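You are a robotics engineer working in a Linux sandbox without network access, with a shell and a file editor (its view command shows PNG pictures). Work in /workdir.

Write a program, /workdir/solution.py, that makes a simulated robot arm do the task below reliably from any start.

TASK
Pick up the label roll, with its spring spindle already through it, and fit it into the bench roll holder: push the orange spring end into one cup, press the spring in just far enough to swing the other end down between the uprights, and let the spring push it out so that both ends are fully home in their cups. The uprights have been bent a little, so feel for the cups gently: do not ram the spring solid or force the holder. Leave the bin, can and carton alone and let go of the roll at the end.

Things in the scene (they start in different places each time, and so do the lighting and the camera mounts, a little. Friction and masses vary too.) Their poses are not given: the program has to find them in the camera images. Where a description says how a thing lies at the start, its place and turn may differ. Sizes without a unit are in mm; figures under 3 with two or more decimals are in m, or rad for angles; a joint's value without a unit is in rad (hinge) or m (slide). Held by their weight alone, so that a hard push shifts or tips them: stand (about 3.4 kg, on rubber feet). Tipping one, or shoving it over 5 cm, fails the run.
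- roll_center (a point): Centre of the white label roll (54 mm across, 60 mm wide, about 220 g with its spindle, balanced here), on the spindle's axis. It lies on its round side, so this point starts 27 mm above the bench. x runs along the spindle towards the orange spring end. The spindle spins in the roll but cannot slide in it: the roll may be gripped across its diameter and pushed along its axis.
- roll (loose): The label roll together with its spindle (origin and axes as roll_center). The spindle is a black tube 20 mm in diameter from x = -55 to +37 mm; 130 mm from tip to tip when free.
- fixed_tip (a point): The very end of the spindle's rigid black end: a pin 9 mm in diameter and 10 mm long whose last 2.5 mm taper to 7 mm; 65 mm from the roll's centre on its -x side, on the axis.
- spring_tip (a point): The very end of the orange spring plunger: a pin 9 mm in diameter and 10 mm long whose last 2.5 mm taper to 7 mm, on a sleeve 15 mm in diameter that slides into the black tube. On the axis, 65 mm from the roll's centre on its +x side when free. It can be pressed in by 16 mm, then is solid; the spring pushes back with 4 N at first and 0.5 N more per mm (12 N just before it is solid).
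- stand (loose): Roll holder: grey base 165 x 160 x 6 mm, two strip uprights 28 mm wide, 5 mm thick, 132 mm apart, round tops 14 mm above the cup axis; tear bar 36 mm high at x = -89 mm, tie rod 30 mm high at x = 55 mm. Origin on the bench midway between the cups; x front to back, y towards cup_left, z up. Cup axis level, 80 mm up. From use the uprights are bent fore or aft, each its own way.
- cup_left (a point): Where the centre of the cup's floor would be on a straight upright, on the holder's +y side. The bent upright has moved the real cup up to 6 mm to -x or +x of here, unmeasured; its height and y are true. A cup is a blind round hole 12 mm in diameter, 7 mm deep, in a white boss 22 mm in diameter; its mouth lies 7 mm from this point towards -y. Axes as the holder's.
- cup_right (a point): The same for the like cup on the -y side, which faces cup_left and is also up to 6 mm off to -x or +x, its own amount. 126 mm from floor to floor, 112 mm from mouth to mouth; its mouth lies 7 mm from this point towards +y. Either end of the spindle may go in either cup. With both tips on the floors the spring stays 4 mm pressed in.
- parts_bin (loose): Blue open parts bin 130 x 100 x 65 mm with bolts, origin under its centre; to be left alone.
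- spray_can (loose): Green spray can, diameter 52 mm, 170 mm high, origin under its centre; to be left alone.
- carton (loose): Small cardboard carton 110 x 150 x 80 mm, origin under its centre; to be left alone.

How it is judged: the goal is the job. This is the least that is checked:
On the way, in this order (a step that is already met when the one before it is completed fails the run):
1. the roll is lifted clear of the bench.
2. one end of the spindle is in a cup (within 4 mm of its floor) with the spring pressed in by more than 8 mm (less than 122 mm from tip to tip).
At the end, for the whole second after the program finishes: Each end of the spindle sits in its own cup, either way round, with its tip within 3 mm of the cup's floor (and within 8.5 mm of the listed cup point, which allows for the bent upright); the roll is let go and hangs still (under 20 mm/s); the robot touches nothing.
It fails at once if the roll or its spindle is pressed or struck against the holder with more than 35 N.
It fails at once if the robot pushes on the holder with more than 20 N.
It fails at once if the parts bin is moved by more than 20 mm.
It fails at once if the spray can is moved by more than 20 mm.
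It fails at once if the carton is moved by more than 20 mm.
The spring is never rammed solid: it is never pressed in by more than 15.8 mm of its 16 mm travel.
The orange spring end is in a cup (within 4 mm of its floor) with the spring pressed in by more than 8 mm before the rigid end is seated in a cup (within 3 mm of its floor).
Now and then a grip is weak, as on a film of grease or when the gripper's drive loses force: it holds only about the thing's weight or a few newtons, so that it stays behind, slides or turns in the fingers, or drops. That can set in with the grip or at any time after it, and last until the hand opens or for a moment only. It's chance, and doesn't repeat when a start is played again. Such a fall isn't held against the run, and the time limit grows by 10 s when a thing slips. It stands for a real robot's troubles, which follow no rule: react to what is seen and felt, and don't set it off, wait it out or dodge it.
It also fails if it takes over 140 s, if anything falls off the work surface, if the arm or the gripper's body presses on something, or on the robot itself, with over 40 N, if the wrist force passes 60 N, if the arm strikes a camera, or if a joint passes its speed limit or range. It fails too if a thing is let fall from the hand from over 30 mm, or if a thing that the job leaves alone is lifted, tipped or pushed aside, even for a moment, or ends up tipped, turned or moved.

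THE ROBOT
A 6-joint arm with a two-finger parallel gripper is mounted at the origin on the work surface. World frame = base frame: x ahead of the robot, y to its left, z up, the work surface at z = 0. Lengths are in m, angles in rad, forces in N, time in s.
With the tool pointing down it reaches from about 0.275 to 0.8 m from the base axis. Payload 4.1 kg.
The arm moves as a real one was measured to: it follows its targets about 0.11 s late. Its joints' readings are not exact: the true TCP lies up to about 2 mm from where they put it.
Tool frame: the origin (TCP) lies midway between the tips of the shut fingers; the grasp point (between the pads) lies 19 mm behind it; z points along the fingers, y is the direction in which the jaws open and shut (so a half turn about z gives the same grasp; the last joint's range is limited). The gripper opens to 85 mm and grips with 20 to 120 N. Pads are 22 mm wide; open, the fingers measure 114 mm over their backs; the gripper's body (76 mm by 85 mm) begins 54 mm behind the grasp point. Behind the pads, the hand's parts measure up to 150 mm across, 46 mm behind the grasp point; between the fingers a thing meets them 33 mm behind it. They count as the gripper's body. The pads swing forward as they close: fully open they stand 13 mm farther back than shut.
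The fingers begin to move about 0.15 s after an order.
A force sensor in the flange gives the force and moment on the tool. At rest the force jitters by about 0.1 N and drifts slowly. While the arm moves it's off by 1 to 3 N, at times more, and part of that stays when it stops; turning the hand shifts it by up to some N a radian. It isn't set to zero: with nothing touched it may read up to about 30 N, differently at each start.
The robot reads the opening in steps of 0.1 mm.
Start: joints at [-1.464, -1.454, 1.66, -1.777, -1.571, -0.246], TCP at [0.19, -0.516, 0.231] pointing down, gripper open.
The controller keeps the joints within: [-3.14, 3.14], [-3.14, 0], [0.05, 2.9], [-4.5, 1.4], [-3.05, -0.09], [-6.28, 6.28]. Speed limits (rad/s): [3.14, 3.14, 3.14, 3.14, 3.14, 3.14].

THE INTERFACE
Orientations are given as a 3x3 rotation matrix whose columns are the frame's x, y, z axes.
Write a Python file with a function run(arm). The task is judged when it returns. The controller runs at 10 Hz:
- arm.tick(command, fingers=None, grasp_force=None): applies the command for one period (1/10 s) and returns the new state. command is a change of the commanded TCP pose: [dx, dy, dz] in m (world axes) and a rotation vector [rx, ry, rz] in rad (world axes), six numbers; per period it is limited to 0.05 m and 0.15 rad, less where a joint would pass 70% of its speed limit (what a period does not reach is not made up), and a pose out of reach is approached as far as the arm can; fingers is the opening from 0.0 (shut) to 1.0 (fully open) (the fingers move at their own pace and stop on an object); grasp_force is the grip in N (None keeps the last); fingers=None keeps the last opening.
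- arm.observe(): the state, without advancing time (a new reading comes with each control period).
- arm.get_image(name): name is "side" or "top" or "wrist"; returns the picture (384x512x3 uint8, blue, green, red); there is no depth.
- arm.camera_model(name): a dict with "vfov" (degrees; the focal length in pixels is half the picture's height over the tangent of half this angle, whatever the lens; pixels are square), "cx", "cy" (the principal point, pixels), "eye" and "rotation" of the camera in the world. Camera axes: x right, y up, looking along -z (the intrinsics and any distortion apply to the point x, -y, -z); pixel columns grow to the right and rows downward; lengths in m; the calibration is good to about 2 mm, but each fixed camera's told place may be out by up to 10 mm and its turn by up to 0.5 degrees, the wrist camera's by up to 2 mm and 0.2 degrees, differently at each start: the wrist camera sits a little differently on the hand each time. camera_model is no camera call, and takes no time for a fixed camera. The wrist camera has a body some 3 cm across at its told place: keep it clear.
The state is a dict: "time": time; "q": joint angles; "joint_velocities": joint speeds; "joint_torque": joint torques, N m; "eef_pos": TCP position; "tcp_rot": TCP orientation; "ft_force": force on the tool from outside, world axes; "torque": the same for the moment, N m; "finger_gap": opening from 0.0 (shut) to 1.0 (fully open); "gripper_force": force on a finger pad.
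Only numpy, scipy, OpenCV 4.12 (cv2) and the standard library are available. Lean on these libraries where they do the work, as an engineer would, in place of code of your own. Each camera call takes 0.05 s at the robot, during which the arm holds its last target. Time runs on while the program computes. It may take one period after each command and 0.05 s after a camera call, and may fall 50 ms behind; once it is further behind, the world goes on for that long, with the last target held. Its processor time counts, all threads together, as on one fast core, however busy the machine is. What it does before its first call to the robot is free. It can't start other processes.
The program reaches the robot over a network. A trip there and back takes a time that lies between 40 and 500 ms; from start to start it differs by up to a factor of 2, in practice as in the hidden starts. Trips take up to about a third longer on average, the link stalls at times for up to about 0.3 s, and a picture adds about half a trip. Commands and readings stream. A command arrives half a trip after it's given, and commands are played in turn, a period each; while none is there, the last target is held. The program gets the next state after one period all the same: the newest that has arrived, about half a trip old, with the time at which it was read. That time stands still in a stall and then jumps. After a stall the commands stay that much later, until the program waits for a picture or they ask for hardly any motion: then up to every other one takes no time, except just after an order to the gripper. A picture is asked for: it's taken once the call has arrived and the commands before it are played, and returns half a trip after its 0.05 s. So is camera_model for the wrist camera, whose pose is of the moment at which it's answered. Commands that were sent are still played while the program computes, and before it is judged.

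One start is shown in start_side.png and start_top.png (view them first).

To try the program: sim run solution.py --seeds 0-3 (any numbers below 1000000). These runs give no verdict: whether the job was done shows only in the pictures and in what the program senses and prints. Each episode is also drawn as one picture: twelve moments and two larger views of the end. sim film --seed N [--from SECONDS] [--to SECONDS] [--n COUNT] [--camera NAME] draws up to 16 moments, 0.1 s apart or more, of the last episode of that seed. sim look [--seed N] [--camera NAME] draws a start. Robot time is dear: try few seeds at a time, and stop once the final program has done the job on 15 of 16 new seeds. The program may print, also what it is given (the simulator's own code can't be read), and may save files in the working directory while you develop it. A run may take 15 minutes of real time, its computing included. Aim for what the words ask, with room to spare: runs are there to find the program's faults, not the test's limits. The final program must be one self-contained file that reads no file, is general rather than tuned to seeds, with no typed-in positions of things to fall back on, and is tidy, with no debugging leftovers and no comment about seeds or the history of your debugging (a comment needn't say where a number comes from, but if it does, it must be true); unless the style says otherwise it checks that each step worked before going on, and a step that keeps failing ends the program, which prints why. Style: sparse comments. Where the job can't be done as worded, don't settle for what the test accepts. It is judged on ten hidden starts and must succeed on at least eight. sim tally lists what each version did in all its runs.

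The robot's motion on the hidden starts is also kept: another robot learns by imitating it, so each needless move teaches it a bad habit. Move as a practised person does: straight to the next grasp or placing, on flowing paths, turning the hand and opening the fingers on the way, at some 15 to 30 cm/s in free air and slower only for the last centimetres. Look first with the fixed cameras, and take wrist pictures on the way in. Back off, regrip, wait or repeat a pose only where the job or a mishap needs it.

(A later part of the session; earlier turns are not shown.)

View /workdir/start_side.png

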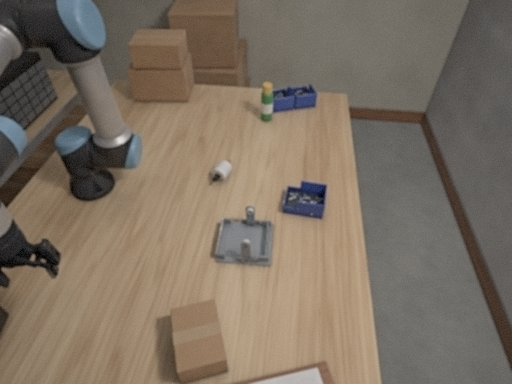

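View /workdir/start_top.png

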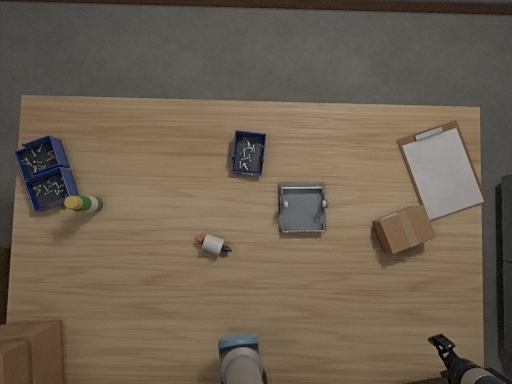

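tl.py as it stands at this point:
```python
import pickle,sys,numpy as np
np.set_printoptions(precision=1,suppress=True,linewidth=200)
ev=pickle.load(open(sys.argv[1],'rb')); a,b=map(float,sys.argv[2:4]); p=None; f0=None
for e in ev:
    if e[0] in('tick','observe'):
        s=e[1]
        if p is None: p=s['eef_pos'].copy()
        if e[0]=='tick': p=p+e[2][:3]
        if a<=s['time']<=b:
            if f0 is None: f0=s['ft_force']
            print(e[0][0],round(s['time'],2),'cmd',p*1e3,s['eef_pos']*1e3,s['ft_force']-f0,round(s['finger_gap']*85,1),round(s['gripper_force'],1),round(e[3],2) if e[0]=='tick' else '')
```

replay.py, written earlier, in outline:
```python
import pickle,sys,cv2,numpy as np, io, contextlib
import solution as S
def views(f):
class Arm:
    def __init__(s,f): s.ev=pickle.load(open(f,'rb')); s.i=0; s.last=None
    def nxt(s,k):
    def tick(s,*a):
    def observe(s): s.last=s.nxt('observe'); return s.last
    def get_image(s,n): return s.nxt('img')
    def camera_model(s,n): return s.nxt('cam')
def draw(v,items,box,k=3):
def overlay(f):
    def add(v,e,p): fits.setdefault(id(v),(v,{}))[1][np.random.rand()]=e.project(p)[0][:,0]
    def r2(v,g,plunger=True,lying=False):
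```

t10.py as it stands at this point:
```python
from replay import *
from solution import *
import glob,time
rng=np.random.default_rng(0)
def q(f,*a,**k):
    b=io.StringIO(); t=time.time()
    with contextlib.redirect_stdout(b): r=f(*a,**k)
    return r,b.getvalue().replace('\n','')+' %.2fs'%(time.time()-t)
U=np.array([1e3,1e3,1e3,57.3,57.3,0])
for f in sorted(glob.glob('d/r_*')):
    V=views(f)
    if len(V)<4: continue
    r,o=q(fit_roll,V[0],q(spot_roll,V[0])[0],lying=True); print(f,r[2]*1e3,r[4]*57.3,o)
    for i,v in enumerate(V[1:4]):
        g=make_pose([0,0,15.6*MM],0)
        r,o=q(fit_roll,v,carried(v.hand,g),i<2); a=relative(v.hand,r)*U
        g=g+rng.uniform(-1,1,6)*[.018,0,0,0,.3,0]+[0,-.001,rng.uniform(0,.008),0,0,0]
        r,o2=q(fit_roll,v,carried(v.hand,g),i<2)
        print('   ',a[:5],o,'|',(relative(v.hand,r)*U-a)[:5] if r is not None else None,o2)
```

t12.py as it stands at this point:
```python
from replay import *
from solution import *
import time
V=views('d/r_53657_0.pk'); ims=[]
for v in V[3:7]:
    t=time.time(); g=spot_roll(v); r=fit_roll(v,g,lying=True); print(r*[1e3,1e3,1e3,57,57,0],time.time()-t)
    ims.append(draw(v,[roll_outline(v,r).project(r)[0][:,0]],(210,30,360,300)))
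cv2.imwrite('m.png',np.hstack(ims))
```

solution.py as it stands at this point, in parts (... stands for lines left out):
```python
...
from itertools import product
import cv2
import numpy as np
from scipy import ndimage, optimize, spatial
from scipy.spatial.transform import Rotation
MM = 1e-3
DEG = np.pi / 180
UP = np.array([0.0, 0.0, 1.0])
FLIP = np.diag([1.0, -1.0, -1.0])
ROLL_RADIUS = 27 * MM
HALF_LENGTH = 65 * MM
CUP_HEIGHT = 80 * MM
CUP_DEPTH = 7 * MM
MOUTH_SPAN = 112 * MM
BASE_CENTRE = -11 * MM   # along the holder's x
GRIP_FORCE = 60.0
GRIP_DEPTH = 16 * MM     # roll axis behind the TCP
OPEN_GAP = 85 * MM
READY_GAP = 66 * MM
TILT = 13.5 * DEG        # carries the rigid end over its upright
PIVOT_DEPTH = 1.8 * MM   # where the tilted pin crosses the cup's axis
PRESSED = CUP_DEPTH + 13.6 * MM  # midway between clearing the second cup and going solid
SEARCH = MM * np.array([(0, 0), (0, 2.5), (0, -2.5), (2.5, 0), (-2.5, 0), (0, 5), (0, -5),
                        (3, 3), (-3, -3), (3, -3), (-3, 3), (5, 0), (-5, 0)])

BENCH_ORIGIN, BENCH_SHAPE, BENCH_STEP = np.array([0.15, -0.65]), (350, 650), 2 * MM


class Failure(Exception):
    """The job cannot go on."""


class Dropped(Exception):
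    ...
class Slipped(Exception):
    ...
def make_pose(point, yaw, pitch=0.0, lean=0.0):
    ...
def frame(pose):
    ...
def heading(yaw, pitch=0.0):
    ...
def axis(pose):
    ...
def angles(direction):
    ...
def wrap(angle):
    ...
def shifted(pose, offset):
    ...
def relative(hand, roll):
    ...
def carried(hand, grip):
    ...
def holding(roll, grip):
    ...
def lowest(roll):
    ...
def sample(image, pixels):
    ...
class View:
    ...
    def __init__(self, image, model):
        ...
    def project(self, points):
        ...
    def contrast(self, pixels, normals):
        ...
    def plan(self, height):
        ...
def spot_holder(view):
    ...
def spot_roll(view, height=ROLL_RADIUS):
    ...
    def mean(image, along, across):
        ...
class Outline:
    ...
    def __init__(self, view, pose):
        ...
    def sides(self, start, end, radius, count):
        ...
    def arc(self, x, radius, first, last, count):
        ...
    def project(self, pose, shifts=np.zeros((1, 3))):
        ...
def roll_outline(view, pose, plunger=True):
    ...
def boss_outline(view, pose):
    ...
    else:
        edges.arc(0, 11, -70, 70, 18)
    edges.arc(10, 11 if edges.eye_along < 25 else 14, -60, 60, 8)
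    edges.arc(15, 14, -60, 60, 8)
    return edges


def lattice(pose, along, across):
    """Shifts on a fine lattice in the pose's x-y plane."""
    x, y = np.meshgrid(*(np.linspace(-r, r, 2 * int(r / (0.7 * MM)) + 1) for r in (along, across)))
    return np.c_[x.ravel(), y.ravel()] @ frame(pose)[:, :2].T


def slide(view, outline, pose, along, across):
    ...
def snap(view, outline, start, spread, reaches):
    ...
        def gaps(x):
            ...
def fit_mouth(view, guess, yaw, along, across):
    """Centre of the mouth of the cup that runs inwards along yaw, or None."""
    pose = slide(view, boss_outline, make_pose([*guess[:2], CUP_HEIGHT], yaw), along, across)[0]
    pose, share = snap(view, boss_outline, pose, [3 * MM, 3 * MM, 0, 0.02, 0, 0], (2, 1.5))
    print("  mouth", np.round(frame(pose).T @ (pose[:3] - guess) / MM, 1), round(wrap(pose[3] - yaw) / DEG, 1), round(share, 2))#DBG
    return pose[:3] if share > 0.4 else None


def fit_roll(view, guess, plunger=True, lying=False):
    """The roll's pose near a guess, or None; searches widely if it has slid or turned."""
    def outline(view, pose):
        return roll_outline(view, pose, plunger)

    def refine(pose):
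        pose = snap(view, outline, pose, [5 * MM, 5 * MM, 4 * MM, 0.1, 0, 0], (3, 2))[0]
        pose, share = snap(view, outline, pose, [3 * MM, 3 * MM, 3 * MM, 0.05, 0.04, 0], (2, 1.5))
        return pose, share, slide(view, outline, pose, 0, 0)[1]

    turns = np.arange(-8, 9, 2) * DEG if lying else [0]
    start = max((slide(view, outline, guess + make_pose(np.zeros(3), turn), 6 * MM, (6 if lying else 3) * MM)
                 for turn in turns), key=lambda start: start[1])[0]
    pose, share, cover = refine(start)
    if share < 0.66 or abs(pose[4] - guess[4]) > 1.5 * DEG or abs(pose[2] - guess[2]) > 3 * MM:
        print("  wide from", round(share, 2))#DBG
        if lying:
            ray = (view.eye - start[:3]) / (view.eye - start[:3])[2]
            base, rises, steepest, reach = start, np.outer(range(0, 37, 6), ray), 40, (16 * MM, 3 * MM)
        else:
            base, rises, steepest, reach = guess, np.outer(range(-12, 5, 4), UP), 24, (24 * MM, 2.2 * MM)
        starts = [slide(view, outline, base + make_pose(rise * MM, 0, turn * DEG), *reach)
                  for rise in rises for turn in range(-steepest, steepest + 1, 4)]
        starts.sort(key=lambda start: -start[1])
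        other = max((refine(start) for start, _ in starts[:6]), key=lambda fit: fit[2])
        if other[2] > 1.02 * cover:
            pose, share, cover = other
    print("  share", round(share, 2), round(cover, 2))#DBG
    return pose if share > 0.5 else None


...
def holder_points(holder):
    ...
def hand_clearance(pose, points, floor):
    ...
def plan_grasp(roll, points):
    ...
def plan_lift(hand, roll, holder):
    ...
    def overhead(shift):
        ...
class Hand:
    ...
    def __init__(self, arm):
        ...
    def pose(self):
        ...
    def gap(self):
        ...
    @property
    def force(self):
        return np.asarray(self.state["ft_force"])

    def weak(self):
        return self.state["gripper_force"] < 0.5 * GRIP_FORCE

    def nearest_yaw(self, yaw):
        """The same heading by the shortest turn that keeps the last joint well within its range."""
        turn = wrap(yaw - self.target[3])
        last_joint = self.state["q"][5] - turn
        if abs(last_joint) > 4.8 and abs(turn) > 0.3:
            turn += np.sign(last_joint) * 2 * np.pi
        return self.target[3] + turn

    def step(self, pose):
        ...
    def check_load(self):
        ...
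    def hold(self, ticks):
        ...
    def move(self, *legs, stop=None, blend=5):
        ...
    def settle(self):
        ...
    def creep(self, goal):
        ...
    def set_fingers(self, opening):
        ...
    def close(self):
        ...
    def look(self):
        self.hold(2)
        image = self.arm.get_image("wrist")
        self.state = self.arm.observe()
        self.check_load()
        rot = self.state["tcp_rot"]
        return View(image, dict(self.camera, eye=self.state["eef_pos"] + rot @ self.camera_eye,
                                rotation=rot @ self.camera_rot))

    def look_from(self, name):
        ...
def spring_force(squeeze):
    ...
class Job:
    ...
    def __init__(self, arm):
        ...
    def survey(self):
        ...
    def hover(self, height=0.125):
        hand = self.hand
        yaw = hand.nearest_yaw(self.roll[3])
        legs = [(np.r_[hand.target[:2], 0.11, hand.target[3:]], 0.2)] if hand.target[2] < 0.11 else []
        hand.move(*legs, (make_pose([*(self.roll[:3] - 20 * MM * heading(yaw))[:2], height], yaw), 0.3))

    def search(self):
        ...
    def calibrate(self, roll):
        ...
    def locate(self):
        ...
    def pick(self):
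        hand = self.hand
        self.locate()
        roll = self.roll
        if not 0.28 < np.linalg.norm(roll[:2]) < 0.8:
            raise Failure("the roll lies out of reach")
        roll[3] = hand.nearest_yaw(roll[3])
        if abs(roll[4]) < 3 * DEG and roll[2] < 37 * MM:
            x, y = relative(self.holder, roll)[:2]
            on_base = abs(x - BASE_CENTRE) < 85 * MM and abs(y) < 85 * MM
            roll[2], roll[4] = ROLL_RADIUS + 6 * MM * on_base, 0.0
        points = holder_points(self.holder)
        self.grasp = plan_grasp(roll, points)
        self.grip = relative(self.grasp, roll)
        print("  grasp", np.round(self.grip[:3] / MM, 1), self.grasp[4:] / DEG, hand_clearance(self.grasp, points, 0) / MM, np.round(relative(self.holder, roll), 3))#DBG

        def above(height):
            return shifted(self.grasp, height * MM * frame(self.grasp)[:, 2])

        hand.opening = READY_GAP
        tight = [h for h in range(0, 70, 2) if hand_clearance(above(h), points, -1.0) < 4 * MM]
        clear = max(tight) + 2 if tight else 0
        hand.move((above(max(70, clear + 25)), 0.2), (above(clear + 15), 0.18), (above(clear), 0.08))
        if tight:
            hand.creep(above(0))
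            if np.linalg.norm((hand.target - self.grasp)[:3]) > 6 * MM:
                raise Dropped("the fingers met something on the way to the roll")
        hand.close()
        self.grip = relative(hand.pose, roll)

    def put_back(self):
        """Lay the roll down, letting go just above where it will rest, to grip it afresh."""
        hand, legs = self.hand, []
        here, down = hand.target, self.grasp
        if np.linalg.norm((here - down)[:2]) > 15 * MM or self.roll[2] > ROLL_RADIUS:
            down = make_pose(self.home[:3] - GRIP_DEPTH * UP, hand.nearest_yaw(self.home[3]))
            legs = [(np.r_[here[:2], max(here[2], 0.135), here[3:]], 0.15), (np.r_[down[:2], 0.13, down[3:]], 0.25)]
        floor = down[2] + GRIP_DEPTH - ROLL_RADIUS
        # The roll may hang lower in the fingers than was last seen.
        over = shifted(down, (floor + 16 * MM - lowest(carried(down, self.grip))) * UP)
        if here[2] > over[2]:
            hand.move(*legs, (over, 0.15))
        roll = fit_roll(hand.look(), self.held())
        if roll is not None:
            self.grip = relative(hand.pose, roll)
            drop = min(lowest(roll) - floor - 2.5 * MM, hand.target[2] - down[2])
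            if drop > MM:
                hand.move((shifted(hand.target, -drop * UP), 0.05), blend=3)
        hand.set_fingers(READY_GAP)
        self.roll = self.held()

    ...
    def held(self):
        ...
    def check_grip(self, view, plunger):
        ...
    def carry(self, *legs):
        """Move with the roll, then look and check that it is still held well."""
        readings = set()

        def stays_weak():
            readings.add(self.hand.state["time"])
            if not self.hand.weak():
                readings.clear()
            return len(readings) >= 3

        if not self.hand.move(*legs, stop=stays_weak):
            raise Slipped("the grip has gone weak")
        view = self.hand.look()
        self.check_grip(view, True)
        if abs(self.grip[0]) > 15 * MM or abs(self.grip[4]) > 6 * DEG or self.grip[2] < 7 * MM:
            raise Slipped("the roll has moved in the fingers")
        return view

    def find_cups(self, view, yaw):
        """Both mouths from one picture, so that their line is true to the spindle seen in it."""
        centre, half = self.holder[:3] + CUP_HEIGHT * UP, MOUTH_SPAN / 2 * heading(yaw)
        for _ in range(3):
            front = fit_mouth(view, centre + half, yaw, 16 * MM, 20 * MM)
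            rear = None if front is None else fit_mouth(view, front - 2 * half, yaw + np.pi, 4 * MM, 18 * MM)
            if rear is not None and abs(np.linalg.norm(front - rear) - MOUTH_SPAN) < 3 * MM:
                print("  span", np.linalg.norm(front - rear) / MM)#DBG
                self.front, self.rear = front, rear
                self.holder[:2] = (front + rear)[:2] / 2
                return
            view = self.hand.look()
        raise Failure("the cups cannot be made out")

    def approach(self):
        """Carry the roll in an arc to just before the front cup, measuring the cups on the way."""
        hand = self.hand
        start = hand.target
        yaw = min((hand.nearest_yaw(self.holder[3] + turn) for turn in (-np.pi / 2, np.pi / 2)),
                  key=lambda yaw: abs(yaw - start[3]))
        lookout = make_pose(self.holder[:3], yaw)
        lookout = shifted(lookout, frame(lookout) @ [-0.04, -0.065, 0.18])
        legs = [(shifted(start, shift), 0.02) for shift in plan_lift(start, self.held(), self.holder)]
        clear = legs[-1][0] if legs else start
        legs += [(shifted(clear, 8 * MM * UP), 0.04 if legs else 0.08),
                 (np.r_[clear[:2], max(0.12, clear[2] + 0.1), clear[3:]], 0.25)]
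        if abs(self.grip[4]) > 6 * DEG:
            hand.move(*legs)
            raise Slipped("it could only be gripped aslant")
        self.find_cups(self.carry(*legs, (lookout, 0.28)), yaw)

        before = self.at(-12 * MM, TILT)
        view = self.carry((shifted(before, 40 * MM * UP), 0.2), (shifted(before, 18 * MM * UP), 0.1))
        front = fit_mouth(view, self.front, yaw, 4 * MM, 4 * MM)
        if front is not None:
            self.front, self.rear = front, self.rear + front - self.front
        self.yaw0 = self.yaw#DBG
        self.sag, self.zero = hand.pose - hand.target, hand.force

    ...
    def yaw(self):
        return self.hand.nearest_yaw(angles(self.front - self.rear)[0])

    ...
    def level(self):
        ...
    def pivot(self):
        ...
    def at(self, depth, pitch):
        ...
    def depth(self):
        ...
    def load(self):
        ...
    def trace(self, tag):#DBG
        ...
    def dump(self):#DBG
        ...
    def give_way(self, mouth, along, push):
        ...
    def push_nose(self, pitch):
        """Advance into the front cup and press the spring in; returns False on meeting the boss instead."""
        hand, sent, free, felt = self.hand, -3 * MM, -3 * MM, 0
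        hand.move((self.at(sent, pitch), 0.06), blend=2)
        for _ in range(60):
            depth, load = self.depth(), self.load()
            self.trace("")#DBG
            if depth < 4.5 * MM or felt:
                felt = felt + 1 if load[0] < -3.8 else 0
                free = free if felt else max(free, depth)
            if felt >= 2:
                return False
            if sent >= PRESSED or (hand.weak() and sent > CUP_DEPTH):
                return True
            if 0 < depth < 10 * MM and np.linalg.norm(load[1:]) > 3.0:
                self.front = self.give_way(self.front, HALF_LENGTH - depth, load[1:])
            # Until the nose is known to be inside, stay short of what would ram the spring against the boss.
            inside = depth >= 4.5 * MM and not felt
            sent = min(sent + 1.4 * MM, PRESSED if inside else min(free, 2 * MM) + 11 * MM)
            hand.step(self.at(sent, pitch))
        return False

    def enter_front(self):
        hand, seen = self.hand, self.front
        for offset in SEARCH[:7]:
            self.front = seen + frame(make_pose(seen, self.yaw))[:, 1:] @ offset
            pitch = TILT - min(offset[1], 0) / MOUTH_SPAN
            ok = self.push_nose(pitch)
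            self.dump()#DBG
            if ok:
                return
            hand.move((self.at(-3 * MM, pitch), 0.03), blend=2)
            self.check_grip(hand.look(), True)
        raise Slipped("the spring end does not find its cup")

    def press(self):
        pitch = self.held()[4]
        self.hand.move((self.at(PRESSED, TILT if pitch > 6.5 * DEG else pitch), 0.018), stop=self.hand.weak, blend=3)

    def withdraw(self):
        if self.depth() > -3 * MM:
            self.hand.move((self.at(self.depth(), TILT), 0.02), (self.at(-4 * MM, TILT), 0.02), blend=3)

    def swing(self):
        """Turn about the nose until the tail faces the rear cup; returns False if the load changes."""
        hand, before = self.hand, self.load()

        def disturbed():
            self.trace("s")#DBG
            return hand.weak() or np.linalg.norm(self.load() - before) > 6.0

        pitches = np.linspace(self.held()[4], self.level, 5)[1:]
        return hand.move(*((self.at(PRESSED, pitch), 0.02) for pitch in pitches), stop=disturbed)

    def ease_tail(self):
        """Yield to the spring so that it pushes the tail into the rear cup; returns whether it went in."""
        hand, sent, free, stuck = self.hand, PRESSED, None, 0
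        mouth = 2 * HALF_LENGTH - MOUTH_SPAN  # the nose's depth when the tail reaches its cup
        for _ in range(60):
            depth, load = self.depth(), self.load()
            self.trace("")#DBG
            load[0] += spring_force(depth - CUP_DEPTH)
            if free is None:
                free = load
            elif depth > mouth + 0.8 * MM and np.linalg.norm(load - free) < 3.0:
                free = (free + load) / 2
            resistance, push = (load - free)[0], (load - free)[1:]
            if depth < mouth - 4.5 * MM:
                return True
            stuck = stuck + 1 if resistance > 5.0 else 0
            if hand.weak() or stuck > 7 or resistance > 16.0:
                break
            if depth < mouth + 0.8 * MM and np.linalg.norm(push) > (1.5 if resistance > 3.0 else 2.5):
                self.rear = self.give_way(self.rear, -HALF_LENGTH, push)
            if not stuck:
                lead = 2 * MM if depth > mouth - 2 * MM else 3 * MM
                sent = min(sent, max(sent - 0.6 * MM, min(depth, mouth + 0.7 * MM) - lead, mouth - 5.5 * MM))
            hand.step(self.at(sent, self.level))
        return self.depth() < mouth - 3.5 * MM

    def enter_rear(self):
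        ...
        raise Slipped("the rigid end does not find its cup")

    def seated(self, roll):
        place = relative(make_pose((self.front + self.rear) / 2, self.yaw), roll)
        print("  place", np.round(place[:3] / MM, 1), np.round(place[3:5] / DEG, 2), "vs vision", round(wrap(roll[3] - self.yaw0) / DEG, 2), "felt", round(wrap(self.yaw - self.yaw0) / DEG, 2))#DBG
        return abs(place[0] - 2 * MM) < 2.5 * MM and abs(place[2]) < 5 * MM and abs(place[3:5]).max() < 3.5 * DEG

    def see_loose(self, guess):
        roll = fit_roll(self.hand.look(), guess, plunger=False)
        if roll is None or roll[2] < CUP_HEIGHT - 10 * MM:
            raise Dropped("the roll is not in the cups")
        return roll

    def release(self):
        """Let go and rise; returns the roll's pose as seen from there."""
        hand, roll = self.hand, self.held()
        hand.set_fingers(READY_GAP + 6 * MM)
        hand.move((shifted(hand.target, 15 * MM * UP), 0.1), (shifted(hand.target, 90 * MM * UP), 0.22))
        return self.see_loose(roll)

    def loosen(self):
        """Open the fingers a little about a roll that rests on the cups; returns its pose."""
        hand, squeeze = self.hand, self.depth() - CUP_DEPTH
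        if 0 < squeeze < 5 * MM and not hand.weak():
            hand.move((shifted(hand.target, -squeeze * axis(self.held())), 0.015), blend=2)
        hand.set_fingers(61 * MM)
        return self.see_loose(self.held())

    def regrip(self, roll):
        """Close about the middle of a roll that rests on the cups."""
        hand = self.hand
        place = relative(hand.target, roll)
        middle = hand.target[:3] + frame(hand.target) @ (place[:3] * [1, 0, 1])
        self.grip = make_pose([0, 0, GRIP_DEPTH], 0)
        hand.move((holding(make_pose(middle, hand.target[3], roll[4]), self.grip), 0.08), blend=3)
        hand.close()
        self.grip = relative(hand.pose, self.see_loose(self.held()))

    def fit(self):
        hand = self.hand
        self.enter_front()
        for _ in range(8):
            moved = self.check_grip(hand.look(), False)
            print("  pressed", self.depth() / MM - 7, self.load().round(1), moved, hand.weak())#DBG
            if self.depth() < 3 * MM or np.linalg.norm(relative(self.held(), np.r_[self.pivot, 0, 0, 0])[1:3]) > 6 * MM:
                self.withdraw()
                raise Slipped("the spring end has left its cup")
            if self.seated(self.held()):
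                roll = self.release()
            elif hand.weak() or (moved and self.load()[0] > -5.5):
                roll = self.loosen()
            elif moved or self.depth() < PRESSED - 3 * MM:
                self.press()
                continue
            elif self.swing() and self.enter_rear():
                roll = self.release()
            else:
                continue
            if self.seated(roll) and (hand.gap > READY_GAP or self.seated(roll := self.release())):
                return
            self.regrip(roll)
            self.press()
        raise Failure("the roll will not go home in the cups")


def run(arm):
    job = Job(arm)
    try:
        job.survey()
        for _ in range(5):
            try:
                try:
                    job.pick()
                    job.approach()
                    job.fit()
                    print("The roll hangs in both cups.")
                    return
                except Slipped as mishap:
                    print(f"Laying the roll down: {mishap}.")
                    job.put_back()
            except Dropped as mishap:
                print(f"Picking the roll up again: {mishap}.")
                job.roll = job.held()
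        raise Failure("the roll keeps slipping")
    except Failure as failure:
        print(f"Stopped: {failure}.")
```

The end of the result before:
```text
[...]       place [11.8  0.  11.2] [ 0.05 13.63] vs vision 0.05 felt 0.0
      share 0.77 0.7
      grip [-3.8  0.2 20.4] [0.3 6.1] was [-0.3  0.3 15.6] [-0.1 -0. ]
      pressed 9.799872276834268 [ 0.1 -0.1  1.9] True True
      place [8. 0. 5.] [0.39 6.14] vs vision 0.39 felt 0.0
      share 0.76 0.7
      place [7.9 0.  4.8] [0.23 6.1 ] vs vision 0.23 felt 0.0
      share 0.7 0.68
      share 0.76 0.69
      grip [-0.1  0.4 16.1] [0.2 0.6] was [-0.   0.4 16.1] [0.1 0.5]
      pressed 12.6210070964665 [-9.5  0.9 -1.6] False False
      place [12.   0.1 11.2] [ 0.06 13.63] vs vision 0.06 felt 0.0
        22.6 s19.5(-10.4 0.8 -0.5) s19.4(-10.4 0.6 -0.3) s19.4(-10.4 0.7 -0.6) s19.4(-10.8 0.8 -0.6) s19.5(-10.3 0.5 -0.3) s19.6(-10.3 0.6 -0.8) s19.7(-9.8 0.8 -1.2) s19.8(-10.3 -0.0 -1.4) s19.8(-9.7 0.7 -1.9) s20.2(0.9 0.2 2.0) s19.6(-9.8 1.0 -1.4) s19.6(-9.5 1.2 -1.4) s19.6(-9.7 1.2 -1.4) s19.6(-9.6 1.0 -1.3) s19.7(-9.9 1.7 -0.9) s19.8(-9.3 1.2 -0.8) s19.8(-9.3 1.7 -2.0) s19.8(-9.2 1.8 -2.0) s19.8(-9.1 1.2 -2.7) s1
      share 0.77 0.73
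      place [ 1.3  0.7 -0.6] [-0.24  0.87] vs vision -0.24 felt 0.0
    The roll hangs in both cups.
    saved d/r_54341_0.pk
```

```bash
cd /workdir; python3 tl.py d/r_51913_0.pk 15.5 21.5; cat > t12.py <<'E'
from replay import *
from solution import *
import time
for f,sl in (('d/r_53657_1.pk',slice(3,11)),('d/r_53657_0.pk',slice(3,9))):
  for v in views(f)[sl]:
    b=io.StringIO(); t=time.time()
    with contextlib.redirect_stdout(b): g=spot_roll(v); r=fit_roll(v,g,lying=True)
    print(g[3]*57.3,None if r is None else r*[1e3,1e3,1e3,57.3,57.3,0],b.getvalue().replace('\n','')[-18:],round(time.time()-t,2))
E
python3 t12.py
```

```text
t 15.51 cmd [ 520.1 -127.2   76.9] [ 520.1 -127.2   76.9] [0. 0. 0.] 61.0 0.0 0.72
t 15.61 cmd [ 520.1 -127.2   76.9] [ 520.1 -127.2   76.9] [ 0.1  0.  -0.1] 61.0 0.0 0.72
t 15.71 cmd [ 520.1 -127.2   76.9] [ 520.1 -127.2   76.9] [ 0.1 -0.   0. ] 61.0 0.0 0.72
t 15.81 cmd [ 520.1 -127.2   76.9] [ 520.1 -127.2   76.9] [-0.  -0.2 -0.2] 61.0 0.0 0.72
o 16.32 cmd [ 520.1 -127.2   76.9] [ 520.1 -127.2   76.9] [ 0.  -0.3  0.2] 61.0 0.0 
t 16.42 cmd [ 520.6 -128.8   76.5] [ 520.1 -127.2   76.9] [0.  0.1 0.1] 61.0 0.0 0.72
t 16.52 cmd [ 521.9 -133.7   75.5] [ 520.1 -127.2   76.9] [-0.  -0.1  0.3] 61.0 0.0 0.72
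t 16.62 cmd [ 523.2 -138.6   74.5] [ 520.1 -127.2   76.9] [-0.1  0.   0. ] 61.0 0.0 0.72
t 16.72 cmd [ 523.6 -140.2   74.1] [ 520.2 -127.5   76.8] [-0.1  0.5  0.1] 61.0 0.0 0.72
t 16.82 cmd [ 523.6 -140.2   74.1] [ 520.7 -129.4   76.4] [-0.6  1.1  0.5] 61.0 0.0 0.0
t 16.92 cmd [ 523.6 -140.2   74.1] [ 521.9 -133.6   75.5] [-0.9  0.4 -0.4] 61.0 0.0 0.0
t 17.02 cmd [ 523.6 -140.2   74.1] [ 523.  -137.8   74.6] [-0.5  0.3  0.1] 61.0 0.0 0.0
t 17.12 cmd [ 523.6 -140.2   74.1] [ 523.5 -139.8   74.2] [-0.4  0.9  0.1] 61.0 0.0 0.0
t 17.22 cmd [ 523.6 -140.2   74.1] [ 523.6 -140.2   74.1] [-0.5  0.7 -0.1] 56.4 0.0 0.0
t 17.32 cmd [ 523.6 -140.2   74.1] [ 523.7 -140.2   74.3] [-1.7  1.8  3.2] 52.2 61.8 0.0
t 17.42 cmd [ 523.6 -140.2   74.1] [ 523.7 -140.2   74.3] [-1.5  1.7  3.5] 52.2 61.8 0.0
t 17.52 cmd [ 523.6 -140.2   74.1] [ 523.7 -140.2   74.3] [-1.7  1.8  3.5] 52.2 61.8 0.0
t 17.62 cmd [ 523.6 -140.2   74.1] [ 523.7 -140.2   74.3] [-1.8  1.9  3.4] 52.2 61.8 0.0
o 18.12 cmd [ 523.6 -140.2   74.1] [ 523.7 -140.2   74.2] [-0.7  0.9  1.5] 53.1 18.8 
t 18.23 cmd [ 523.5 -139.8   74.2] [ 523.7 -140.2   74.2] [-1.   1.1  1.5] 53.1 18.8 0.0
t 18.32 cmd [ 523.5 -139.8   74.2] [ 523.7 -140.2   74.2] [-0.8  1.   1.3] 53.1 18.8 0.0
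t 18.43 cmd [ 523.5 -139.8   74.2] [ 523.7 -140.2   74.3] [-1.8  1.8  3.3] 52.1 61.9 0.0
o 18.93 cmd [ 523.5 -139.8   74.2] [ 523.7 -140.    74.4] [-0.2 -0.   2.1] 52.1 62.1 
t 19.03 cmd [ 523.4 -139.4   74.2] [ 523.7 -140.    74.4] [-0.3 -0.2  2.2] 52.1 62.1 0.0
t 19.13 cmd [ 523.1 -138.1   74.3] [ 523.7 -140.    74.4] [-0.4 -0.1  2.2] 52.1 62.2 0.0
t 19.23 cmd [ 522.7 -136.5   74.4] [ 523.7 -140.    74.4] [-0.3 -0.1  2.3] 52.1 62.2 0.0
t 19.33 cmd [ 522.2 -134.9   74.5] [ 523.7 -139.9   74.4] [ 0.1 -0.8  2. ] 52.1 62.2 0.0
t 19.43 cmd [ 521.8 -133.2   74.6] [ 523.5 -139.6   74.5] [ 0.4 -2.7  1. ] 52.1 62.4 0.0
t 19.53 cmd [ 521.4 -131.6   74.8] [ 523.2 -138.6   74.5] [ 0.6 -3.5 -0.2] 52.1 62.7 0.0
t 19.63 cmd [ 521.  -129.9   74.9] [ 522.7 -137.1   74.5] [-0.1 -4.2 -0.1] 52.1 62.8 0.0
t 19.73 cmd [ 520.6 -128.3   75. ] [ 522.3 -135.6   74.7] [ 0.2 -5.2 -0.4] 52.1 62.8 0.0
t 19.83 cmd [ 520.1 -126.6   75.1] [ 521.9 -134.    74.8] [ 0.  -3.5 -0. ] 52.1 62.9 0.0
t 19.93 cmd [ 519.7 -125.    75.2] [ 521.5 -132.3   74.9] [ 0.1 -5.9 -0.5] 52.1 62.9 0.0
t 20.03 cmd [ 519.4 -123.8   75.3] [ 521.  -130.7   75.1] [ 0.1 -6.2 -0.8] 52.1 62.9 0.0
t 20.13 cmd [ 519.3 -123.4   75.4] [ 520.6 -129.2   75.2] [ 0.2 -7.3 -1.4] 52.1 63.0 0.0
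t 20.23 cmd [ 519.3 -123.4   75.4] [ 520.2 -127.6   75.3] [ 0.6 -8.2 -1.6] 52.1 63.1 0.0
t 20.33 cmd [ 519.3 -123.4   75.4] [ 519.8 -126.1   75.4] [ 0.9 -8.8 -2.3] 52.1 63.3 0.0
o 20.85 cmd [ 519.3 -123.4   75.4] [ 519.2 -124.4   75.6] [  0.7 -10.4  -2.3] 52.1 63.5 
t 20.95 cmd [ 519.3 -123.3   75.2] [ 519.2 -124.4   75.6] [  0.8 -10.5  -2.3] 52.1 63.5 0.0
t 21.05 cmd [ 519.3 -123.2   74.6] [ 519.3 -124.4   75.6] [  0.7 -10.5  -2.2] 52.1 63.5 0.0
t 21.15 cmd [ 519.2 -122.9   73.3] [ 519.2 -124.4   75.6] [  0.7 -10.3  -2.4] 52.1 63.5 0.0
t 21.25 cmd [ 519.1 -122.6   71.6] [ 519.2 -124.4   75.5] [  0.5 -10.5  -2.6] 52.1 63.5 0.0
t 21.35 cmd [ 519.  -122.2   69.7] [ 519.2 -124.3   75.3] [  0.1 -10.5  -2.2] 52.1 63.5 0.0
t 21.45 cmd [ 518.9 -121.8   67.8] [ 519.2 -124.1   74.7] [  0.2 -10.1  -2.5] 52.1 63.5 0.0
284.02091983554124 None 32  share 0.44 0.6 1.18
284.02091983554124 [537.98 173.1   45.79 284.17  31.09   0.  ] 7  share 0.75 0.76 1.18
284.02091983554124 [538.76 172.36  47.06 285.89  12.28   0.  ] 3  share 0.56 0.61 1.21
284.02091983554124 [538.04 172.97  47.24 284.51  28.69   0.  ] 9  share 0.64 0.71 1.21
284.02091983554124 None 36  share 0.5 0.69 1.18
284.02091983554124 [537.98 173.06  45.88 284.19  30.47   0.  ] 4  share 0.79 0.75 1.14
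284.02091983554124 [537.84 173.38  45.32 283.92  31.61   0.  ] 7  share 0.74 0.76 0.85
284.02091983554124 [538.02 173.11  45.96 284.29  30.38   0.  ] 2  share 0.75 0.75 0.93
284.02091983554124 [537.9  173.55  45.66 283.85  32.12   0.  ] 6  share 0.77 0.76 0.98
284.02091983554124 [537.86 173.62  45.91 284.02  32.28   0.  ] 4  share 0.75 0.76 0.96
284.02091983554124 [537.85 173.61  45.88 284.1   32.18   0.  ] 2  share 0.71 0.75 0.95
284.02091983554124 [538.02 173.27  46.44 284.27  30.24   0.  ] 4  share 0.77 0.75 0.9
284.02091983554124 None 8  share 0.44 0.51 0.95
284.02091983554124 [538.08 173.75  45.42 283.31  32.65   0.  ] 6  share 0.73 0.76 1.02
```

```bash
cd /workdir; python3 - <<'E'
s=open('solution.py').read()
def between(a,b,new):
    global s
    i=s.index(a); j=s.index(b,i); s=s[:i]+new+s[j:]
between("    turns = np.arange(-8, 9, 2)","        if other[2] >",'''    def best_slides(poses, along, across, count):
        slides = [slide(view, outline, pose, along * MM, across * MM) for pose in poses]
        return [pose for pose, _ in sorted(slides, key=lambda item: -item[1])[:count]]

    def aim(pose):
        turns = range(-8, 9, 2) if lying else [0]
        poses = [pose + make_pose(np.zeros(3), turn * DEG) for turn in turns]
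        return best_slides(poses, 6, 6 if lying else 3, 1)[0]

    pose, share, cover = refine(aim(guess))
    if share < 0.66 or abs(pose[4] - guess[4]) > 1.5 * DEG or abs(pose[2] - guess[2]) > 3 * MM:
        print("  wide from", round(share, 2))#DBG
        if lying:
            ray = (view.eye - guess[:3]) / (view.eye - guess[:3])[2]
            rises, steepest, reach = np.outer(range(0, 37, 6), ray), 40, (14, 5)
        else:
            rises, steepest, reach = np.outer(range(-12, 5, 4), UP), 24, (24, 2.2)
        poses = [guess + make_pose(rise * MM, 0, pitch * DEG)
                 for rise in rises for pitch in range(-steepest, steepest + 1, 4)]
        other = max((refine(aim(pose)) for pose in best_slides(poses, *reach, 6)), key=lambda fit: fit[2])
''')
open('solution.py','w').write(s)
E
python3 t12.py; python3 t10.py | cut -c1-170 | awk -F'|' 'NF>1{print $2}' | sort | uniq | awk 'NR<=3||NR>33' 
```

```text
284.02091983554124 [538.06 172.73  45.68 284.14  30.34   0.  ] 2  share 0.72 0.76 1.61
284.02091983554124 [537.97 173.1   45.76 284.1   31.19   0.  ] 7  share 0.74 0.76 1.35
284.02091983554124 [538.   173.04  45.76 284.16  30.89   0.  ] 3  share 0.79 0.76 1.69
284.02091983554124 [538.01 173.06  45.79 284.14  31.     0.  ] 9  share 0.77 0.76 1.62
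284.02091983554124 [537.97 173.12  45.73 284.16  31.08   0.  ] 6  share 0.77 0.76 1.51
284.02091983554124 [538.04 173.08  46.15 284.22  29.95   0.  ] 4  share 0.76 0.75 1.49
284.02091983554124 [537.82 173.39  45.34 284.01  31.68   0.  ] 7  share 0.77 0.75 1.48
284.02091983554124 [538.06 172.98  45.93 284.23  30.8    0.  ] 2  share 0.78 0.75 1.49
284.02091983554124 [537.83 173.52  45.69 284.02  32.05   0.  ] 6  share 0.74 0.75 1.47
284.02091983554124 [537.83 173.63  45.89 284.05  32.3    0.  ] 4  share 0.74 0.75 1.49
284.02091983554124 [537.85 173.6   45.92 284.09  32.26   0.  ] 2  share 0.74 0.75 1.35
284.02091983554124 [537.88 173.6   45.95 284.05  32.33   0.  ] 4  share 0.75 0.75 1.42
284.02091983554124 [537.84 173.66  45.85 284.06  32.3    0.  ] 8  share 0.73 0.75 1.4
284.02091983554124 [537.84 173.61  45.88 284.04  32.29   0.  ] 6  share 0.74 0.75 1.43
Traceback (most recent call last):
  File "/workdir/t10.py", line 16, in <module>
    r,o=q(fit_roll,v,carried(v.hand,g),i<2); a=relative(v.hand,r)*U
                                               ~~~~~~~~^^^^^^^^^^
  File "/workdir/solution.py", line 83, in relative
    return make_pose(back @ (roll[:3] - hand[:3]), *angles(back @ axis(roll)))
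                             ~~~~^^^^
TypeError: 'NoneType' object is not subscriptable
```

```bash
cd /workdir; python3 - <<'E'
s=open('solution.py').read()
def rep(a,b,n=1):
    global s
    assert s.count(a)==n,(a,s.count(a)); s=s.replace(a,b)
def between(a,b,new):
    global s
    i=s.index(a); j=s.index(b,i); s=s[:i]+new+s[j:]
between("def lattice(","def snap(",'''def cover_map(view, outline, pose, along, across):
    """A fine lattice of shifts in the pose's x-y plane, and how well the outline covers edges under each."""
    grid = np.meshgrid(*(np.linspace(-r, r, 2 * int(r / LATTICE) + 1) for r in (along, across)), indexing="ij")
    shifts = np.dstack(grid) @ frame(pose)[:, :2].T
    contrast = view.contrast(*outline(view, pose).project(pose, shifts.reshape(-1, 3)))
    return shifts, np.mean(contrast / (contrast + 5), axis=0).reshape(shifts.shape[:2])


def slide(view, outline, pose, along, across):
    """Shift the pose to where its outline best covers the picture's edges; also returns how well."""
    shifts, cover = cover_map(view, outline, pose, along, across)
    return shifted(pose, shifts.reshape(-1, 3)[cover.argmax()]), cover.max()


''')
rep("BENCH_ORIGIN, BENCH_SHAPE, BENCH_STEP =","LATTICE = 0.7 * MM\nBENCH_ORIGIN, BENCH_SHAPE, BENCH_STEP =")
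rep("def fit_roll(",'''def fit_mouths(view, centre, yaw):
    """Front and rear mouths about a rough centre, sought as a pair; None if they do not match."""
    half = MOUTH_SPAN / 2 * heading(yaw)
    shifts, front = cover_map(view, boss_outline, make_pose(centre + half, yaw), 20 * MM, 24 * MM)
    rear = cover_map(view, boss_outline, make_pose(centre - half, yaw + np.pi), 20 * MM, 24 * MM)[1][::-1, ::-1]
    pair = front + ndimage.maximum_filter(rear, (int(5 * MM / LATTICE), int(36 * MM / LATTICE)))
    front = fit_mouth(view, centre + half + shifts.reshape(-1, 3)[pair.argmax()], yaw, MM, MM)
    rear = None if front is None else fit_mouth(view, front - 2 * half, yaw + np.pi, 3 * MM, 18 * MM)
    if rear is None or abs(np.linalg.norm(front - rear) - MOUTH_SPAN) > 3.5 * MM:
        return None
    print("  span", np.linalg.norm(front - rear) / MM, np.round(frame(make_pose(centre, yaw)).T @ ((front + rear) / 2 - centre) / MM, 1))#DBG
    return front, rear


def fit_roll(''')
between("        centre, half = self.holder[:3]","            view = self.hand.look()\n        raise Failure(\"the cups",'''        for _ in range(3):
            mouths = fit_mouths(view, self.holder[:3] * [1, 1, 0] + CUP_HEIGHT * UP, yaw)
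            if mouths is not None:
                self.front, self.rear = mouths
                self.holder[:2] = (self.front + self.rear)[:2] / 2
                return
''')
between("    def nearest_yaw","    def step(",'''    def nearest_yaw(self, yaw, place):
        """The same heading by the shortest turn that keeps the last joint well within its range at that place."""
        turn = wrap(yaw - self.target[3])
        last_joint = self.state["q"][5] - wrap(yaw - self.pose[3]) + angles(place[:3])[0] - angles(self.pose[:3])[0]
        if abs(last_joint) > 5.4 and abs(turn) > 0.5:
            turn += np.sign(last_joint) * 2 * np.pi
        return self.target[3] + turn

''')
rep("hand.nearest_yaw(self.roll[3])","hand.nearest_yaw(self.roll[3], self.roll)")
rep("hand.nearest_yaw(roll[3])","hand.nearest_yaw(roll[3], roll)")
rep("hand.nearest_yaw(self.home[3])","hand.nearest_yaw(self.home[3], self.home)")
rep("hand.nearest_yaw(self.holder[3] + turn)","hand.nearest_yaw(self.holder[3] + turn, self.holder)")
rep("nearest_yaw(angles(self.front - self.rear)[0])","nearest_yaw(angles(self.front - self.rear)[0], self.front)")
rep('''        rot = self.state["tcp_rot"]
        return View(''','''        shortfall = abs(self.pose - self.target)
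        if shortfall[:3].max() > 4 * MM or shortfall[3:].max() > 0.02:
            self.target = self.pose  # the controller does not make up what its limits cut off
        rot = self.state["tcp_rot"]
        return View(''')
rep('''        hand.close()
        self.grip = relative(hand.pose, roll)
''','''        hand.close()
        if hand.gap > 2 * ROLL_RADIUS + 2 * MM:
            hand.set_fingers(READY_GAP)
            raise Dropped("the fingers did not close on it squarely")
        self.grip = relative(hand.pose, roll)
''')
between("        view = self.hand.look()\n        self.check_grip(view, True)","    def find_cups",'''        view = self.hand.look()
        self.check_grip(view, True)
        self.require_good_grip()
        return view

    def require_good_grip(self):
        if abs(self.grip[0]) > 15 * MM or abs(self.grip[4]) > 6 * DEG or self.grip[2] < 7 * MM:
            raise Slipped("the roll has moved in the fingers")

''')
rep("            if felt >= 2:\n                return False","            if felt >= 2 or (hand.weak() and sent < 3 * MM):\n                return False")
between("    def enter_front","    def press(",'''    def enter_front(self):
        """Feel for the front cup, about where it was seen."""
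        hand, seen, misses = self.hand, self.front, 0
        for _ in range(9):
            offset = SEARCH[misses]
            self.front = seen + frame(make_pose(seen, self.yaw))[:, 1:] @ offset
            pitch = TILT - min(offset[1], 0) / MOUTH_SPAN
            ok = self.push_nose(pitch)
            self.dump()#DBG
            if ok:
                return
            hand.move((self.at(-3 * MM, pitch), 0.03), blend=2)
            if not self.check_grip(hand.look(), True):
                misses += 1
            self.require_good_grip()
            if hand.weak():
                raise Slipped("the grip has gone weak")
        raise Slipped("the spring end does not find its cup")

''')
between("        pitches = np.linspace(self.held()[4]","    def ease_tail",'''        # Slowly while the tail is above the boss, where a slip would land it on top.
        pitches = np.linspace(self.held()[4], self.level, 5)[1:]
        legs = [(self.at(PRESSED, pitch), 0.007 if pitch > 6 * DEG else 0.016) for pitch in pitches]
        return hand.move(*legs, stop=disturbed, blend=3)

''')
rep("        if 0 < squeeze < 5 * MM and not hand.weak():\n","        if squeeze > 0 and self.held()[4] > 8 * DEG:\n")
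between("    def see_loose","    def release",'''    def see_loose(self, guess):
        for _ in range(2):
            roll = fit_roll(self.hand.look(), guess, plunger=False)
            if roll is not None and roll[2] > CUP_HEIGHT - 10 * MM:
                return roll
        raise Dropped("it is not in the cups")

''')
between("    def fit(self):","def run(arm)",'''    def nose_in_cup(self):
        beside = relative(self.held(), make_pose(self.pivot, 0))[1:3]
        return self.depth() > 2 * MM and np.linalg.norm(beside) < 6 * MM

    def fit(self):
        """From before the front cup to a roll that is seen hanging in both; a picture decides each next step."""
        hand, slips = self.hand, 0
        self.enter_front()
        for _ in range(10):
            moved = self.check_grip(hand.look(), False)
            slips += moved
            print("  pressed", self.depth() / MM - 7, self.load().round(1), moved, hand.weak())#DBG
            if not self.nose_in_cup():
                self.withdraw()
                raise Slipped("the spring end has left its cup")
            if self.seated(self.held()):
                roll = self.release()
            elif hand.weak() or (moved and (slips > 1 or self.load()[0] > -5.5)):
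                roll = self.loosen()
                if self.seated(roll):
                    roll = self.release()
            elif moved or self.depth() < PRESSED - 2.2 * MM:
                self.press()
                continue
            elif self.swing() and self.enter_rear():
                roll = self.release()
            else:
                continue
            if self.seated(roll):
                return
            self.regrip(roll)
            self.press()
            slips = 0
        raise Failure("the roll will not go home in the cups")


''')
open('solution.py','w').write(s)
E
cat > off.txt <<'E'

_ef = Job.enter_front
def _e(self):
    F = frame(make_pose(self.front, self.yaw))[:, 1:]
    a, b, c, d = OFFS
    self.front = self.front + F @ [a * MM, b * MM]; self.rear = self.rear + F @ [c * MM, d * MM]
    _ef(self)
Job.enter_front = _e
E
f(){ grep -v "drawn\|spot\|mouth\|share\|wide\|1 run" | cut -c1-1200; }
for a in "11 2,0,-2.3,0.8" "12 0,3.6,4,0"; do set -- $a; cat solution.py wrap.txt off.txt | sed "s/OFFS/$2/" > dev.py; sim run dev.py --seeds $1 | f; done
```

```text
seed 11: ran (19.91 s, 0.32 s of it while the program computed)
  printed:
      roll True [571.7 -68.5  26.3] 0.7 [ 0.013 -0.009 -0.099 -0.009  0.012  0.   ]
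      grasp [ 0.  0. 16.] [0. 0.] 18.0 [ 0.163 -0.143  0.027  2.697 -0.     0.   ]
      grip [ 0.6 -1.9 15. ] [0.3 0.5] was [ 0.2  0.1 15.7] [ 0. -0.]
      span 111.96760013293566 [ 3.3 -2.6  0. ]
      grip [ 0.6 -1.8 14.8] [0.2 0.3] was [ 0.6 -1.9 15.7] [ 0.3 -0. ]
        12.4 -12.3(0.5 -1.1 0.2) -9.2(-0.0 -0.4 -1.3) -6.1(0.3 -0.4 -0.6) -3.9(0.5 -1.4 -1.1) -2.3(-0.1 -1.1 -0.4) -0.8(0.4 -0.4 -0.9) 0.6(-0.0 -1.5 -0.9) 2.0(0.0 -1.0 -0.5) 3.3(0.3 -2.3 -1.0) 4.7(-1.1 -2.5 -0.6) 6.1(-1.7 -2.5 0.0) 7.3(-4.2 -2.4 0.9) 8.6(-5.3 -2.2 0.5) 10.0(-5.7 -2.0 0.8) 11.3(-5.8 -2.1 1.0) 12.7(-6.9 -1.4 0.8) 14.0(-7.8 -1.5 0.5) 15.4(-8.2 -1.7 0.7)
      grip [ 0.6 -1.8 14.9] [ 0.3 -0.3] was [ 0.6 -1.8 15.7] [ 0.2 -0. ]
      pressed 12.797580071061226 [-10.2  -1.2   0.5] False False
      place [12.1 -0.3 10.5] [-0.02 13.61] vs vision 2.18 felt 2.2
        16.3 s19.8(-10.1 -1.1 0.5) s19.8(-9.8 -1.3 0.6) s19.8(-10.1 -1.2 0.7) s19.8(-10.2 -1.5 0.3) s19.8(-10.4 -1.6 0.5) s19.8(-10.8 -0.9 0.7) s19.8(-10.4 -1.0 0.3) s19.8(-9.9 -0.8 0.6) s19.8(-9.7 -1.6 0.3) s19.8(-10.2 -1.7 0.6) s19.8(-10.3 -1.2 1.0) s19.8(-10.3 -1.6 1.0) s19.8(-9.9 -0.9 0.6) s19.8(-11.3 -1.9 -0.1) 19.8(-11.3 -1.9 -0.1) 19.7(-11.2 -2.1 0.5) 19.6(-11.2 -2.4 0.5) 19.6(-10.8 -2.2 1.3) 19.2(-10.2 -2.8 0.7) 18.7(-9.6 -2.2 1.0) 18.2(-9.6 -2.5 0.6) 17.6(-9.5 -2.5 0.6) 17.2(-6.7 -2.8 -0.2) 16.8(-3.7 -3.3 -1.1) 16.4(-0.8 -3.3 -2.0) 16.1(1.4 -3.4 -3.2) 14.8(-7.3 0.1 0.2) 14.6(-6.2 0.5 0.9) 14.7(-7.2 1.7 2.9) 14.6(-7.1 2.4 4.5) 14.4(-3.3 1.7 3.2) 14.1(0.2 -0.2 0.2) 13.8(4.5 -2.4 -2.8) 13.5(7.4 -4.2 -5.5)
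      place [ 1.  -0.4 -0.5] [-0.61  0.76] vs vision 1.09 felt 1.69
    The roll hangs in both cups.
    saved d/r_51101_0.pk
seed 12: ran (25.95 s, 0.38 s of it while the program computed)
  printed:
      roll True [441.5 304.5  28. ] -0.8 [ 0.023 -0.002 -0.097 -0.047 -0.014  0.   ]
      grasp [ 0.  0. 16.] [0. 0.] 18.0 [-0.327  0.52   0.027 -0.483 -0.     0.   ]
      grip [-0.2 -0.8 15.5] [ 0.1 -0.3] was [-0.1 -0.3 15.6] [-0.  0.]
      span 113.75120099902536 [7.2 2.3 0. ]
      grip [-0.3 -0.8 15.6] [ 0. -0.] was [-0.2 -0.8 15.6] [0.1 0. ]
        13.2 -12.7(-0.5 0.2 0.1) -10.1(-0.4 -0.3 -0.2) -6.7(0.2 -0.4 -1.3) -4.2(-0.1 -0.2 -0.6) -2.5(-0.6 -0.1 -0.5) -1.2(-2.9 -0.0 -0.5) -0.1(-5.0 -0.3 -0.3) 1.2(-5.1 -0.1 -0.3)
      grip [-0.2 -0.8 15.6] [-0.1 -0.1] was [-0.3 -0.8 15.6] [0. 0.]
        15.2 -2.4(0.5 0.4 -0.3) -2.4(0.3 0.3 -0.5) -2.6(0.2 0.4 -0.5) -2.8(0.2 0.4 -0.3) -2.3(0.7 0.6 -0.7) -1.1(-2.0 0.5 -0.6) -0.1(-4.2 0.1 -0.9) 1.2(-4.5 -0.1 -0.9)
      grip [-0.2 -0.8 15.6] [-0.  -0.2] was [-0.2 -0.8 15.6] [-0.1  0. ]
        18.3 -4.2(0.7 0.1 -0.1) -4.1(0.3 0.1 -0.2) -4.0(0.0 0.4 -0.1) -3.4(0.2 0.3 -0.0) -2.2(0.2 -0.0 -0.2) -0.9(0.6 0.4 -0.7) 0.5(0.5 0.1 -1.2) 1.5(-3.7 -0.2 -1.5) 3.2(-0.7 0.0 -2.2) 4.5(-0.4 -0.2 -1.6) 5.9(-1.1 0.6 -1.8) 7.0(-4.0 0.4 -1.5) 8.3(-4.6 -0.0 -1.7) 9.6(-5.3 -0.2 -1.5) 10.9(-6.6 0.4 -1.0) 12.2(-6.8 0.0 -1.8) 13.5(-7.6 0.6 -1.8) 14.9(-8.4 0.3 -2.1)
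      grip [-0.4 -0.8 15.6] [-0.1  0.1] was [-0.2 -0.8 15.6] [-0.  0.]
      pressed 12.138933953980416 [-10.    1.1  -1.7] False False
      place [12.6  0.  12.5] [ 0.06 14.9 ] vs vision -1.96 felt -2.01
        22.3 s19.1(-10.2 1.0 -1.8) s19.1(-10.2 1.1 -1.6) s19.1(-10.2 1.1 -1.6) s19.2(-10.3 0.9 -1.7) s19.2(-10.3 1.4 -1.0) s19.2(-10.3 0.7 -1.7) s19.3(-10.2 0.5 -1.7) s19.3(-10.4 1.3 -1.5) s19.3(-9.8 1.3 -1.4) s19.3(-10.0 1.1 -1.9) s19.3(-9.9 0.8 -1.6) s19.3(-10.1 0.5 -1.5) s19.3(-10.5 1.1 -1.0) s19.3(-10.1 1.2 -1.4) s19.4(-10.4 1.2 -1.4) s19.3(-10.4 1.9 -2.1) 19.3(-10.4 1.9 -2.1) 19.3(-10.3 1.0 -1.9) 19.2(-9.9 1.2 -2.1) 19.1(-9.8 1.9 -2.1) 18.8(-9.4 1.6 -2.4) 18.4(-9.4 1.4 -2.2) 17.8(-9.3 1.4 -2.2) 17.3(-8.6 1.2 -2.6) 16.7(-8.5 1.3 -2.4) 16.2(-7.5 1.1 -2.2) 15.9(-5.0 1.4 -2.7) 15.6(-2.3 1.0 -2.5) 15.2(0.5 0.6 -2.2) 14.9(2.5 0.1 -2.4) 14.6(4.6 0.1 -2.9) 14.5(5.0 -0.0 -2.6) 14.5(4.7 0.1 -2.6) 14.5(4.8 0.2 -2.2) 14.4(4.5 1.2 -2.1)
      place [ 2.  -1.   0.4] [ 1.07 -0.7 ] vs vision -0.59 felt -1.67
    The roll hangs in both cups.
    saved d/r_52260_0.pk
```

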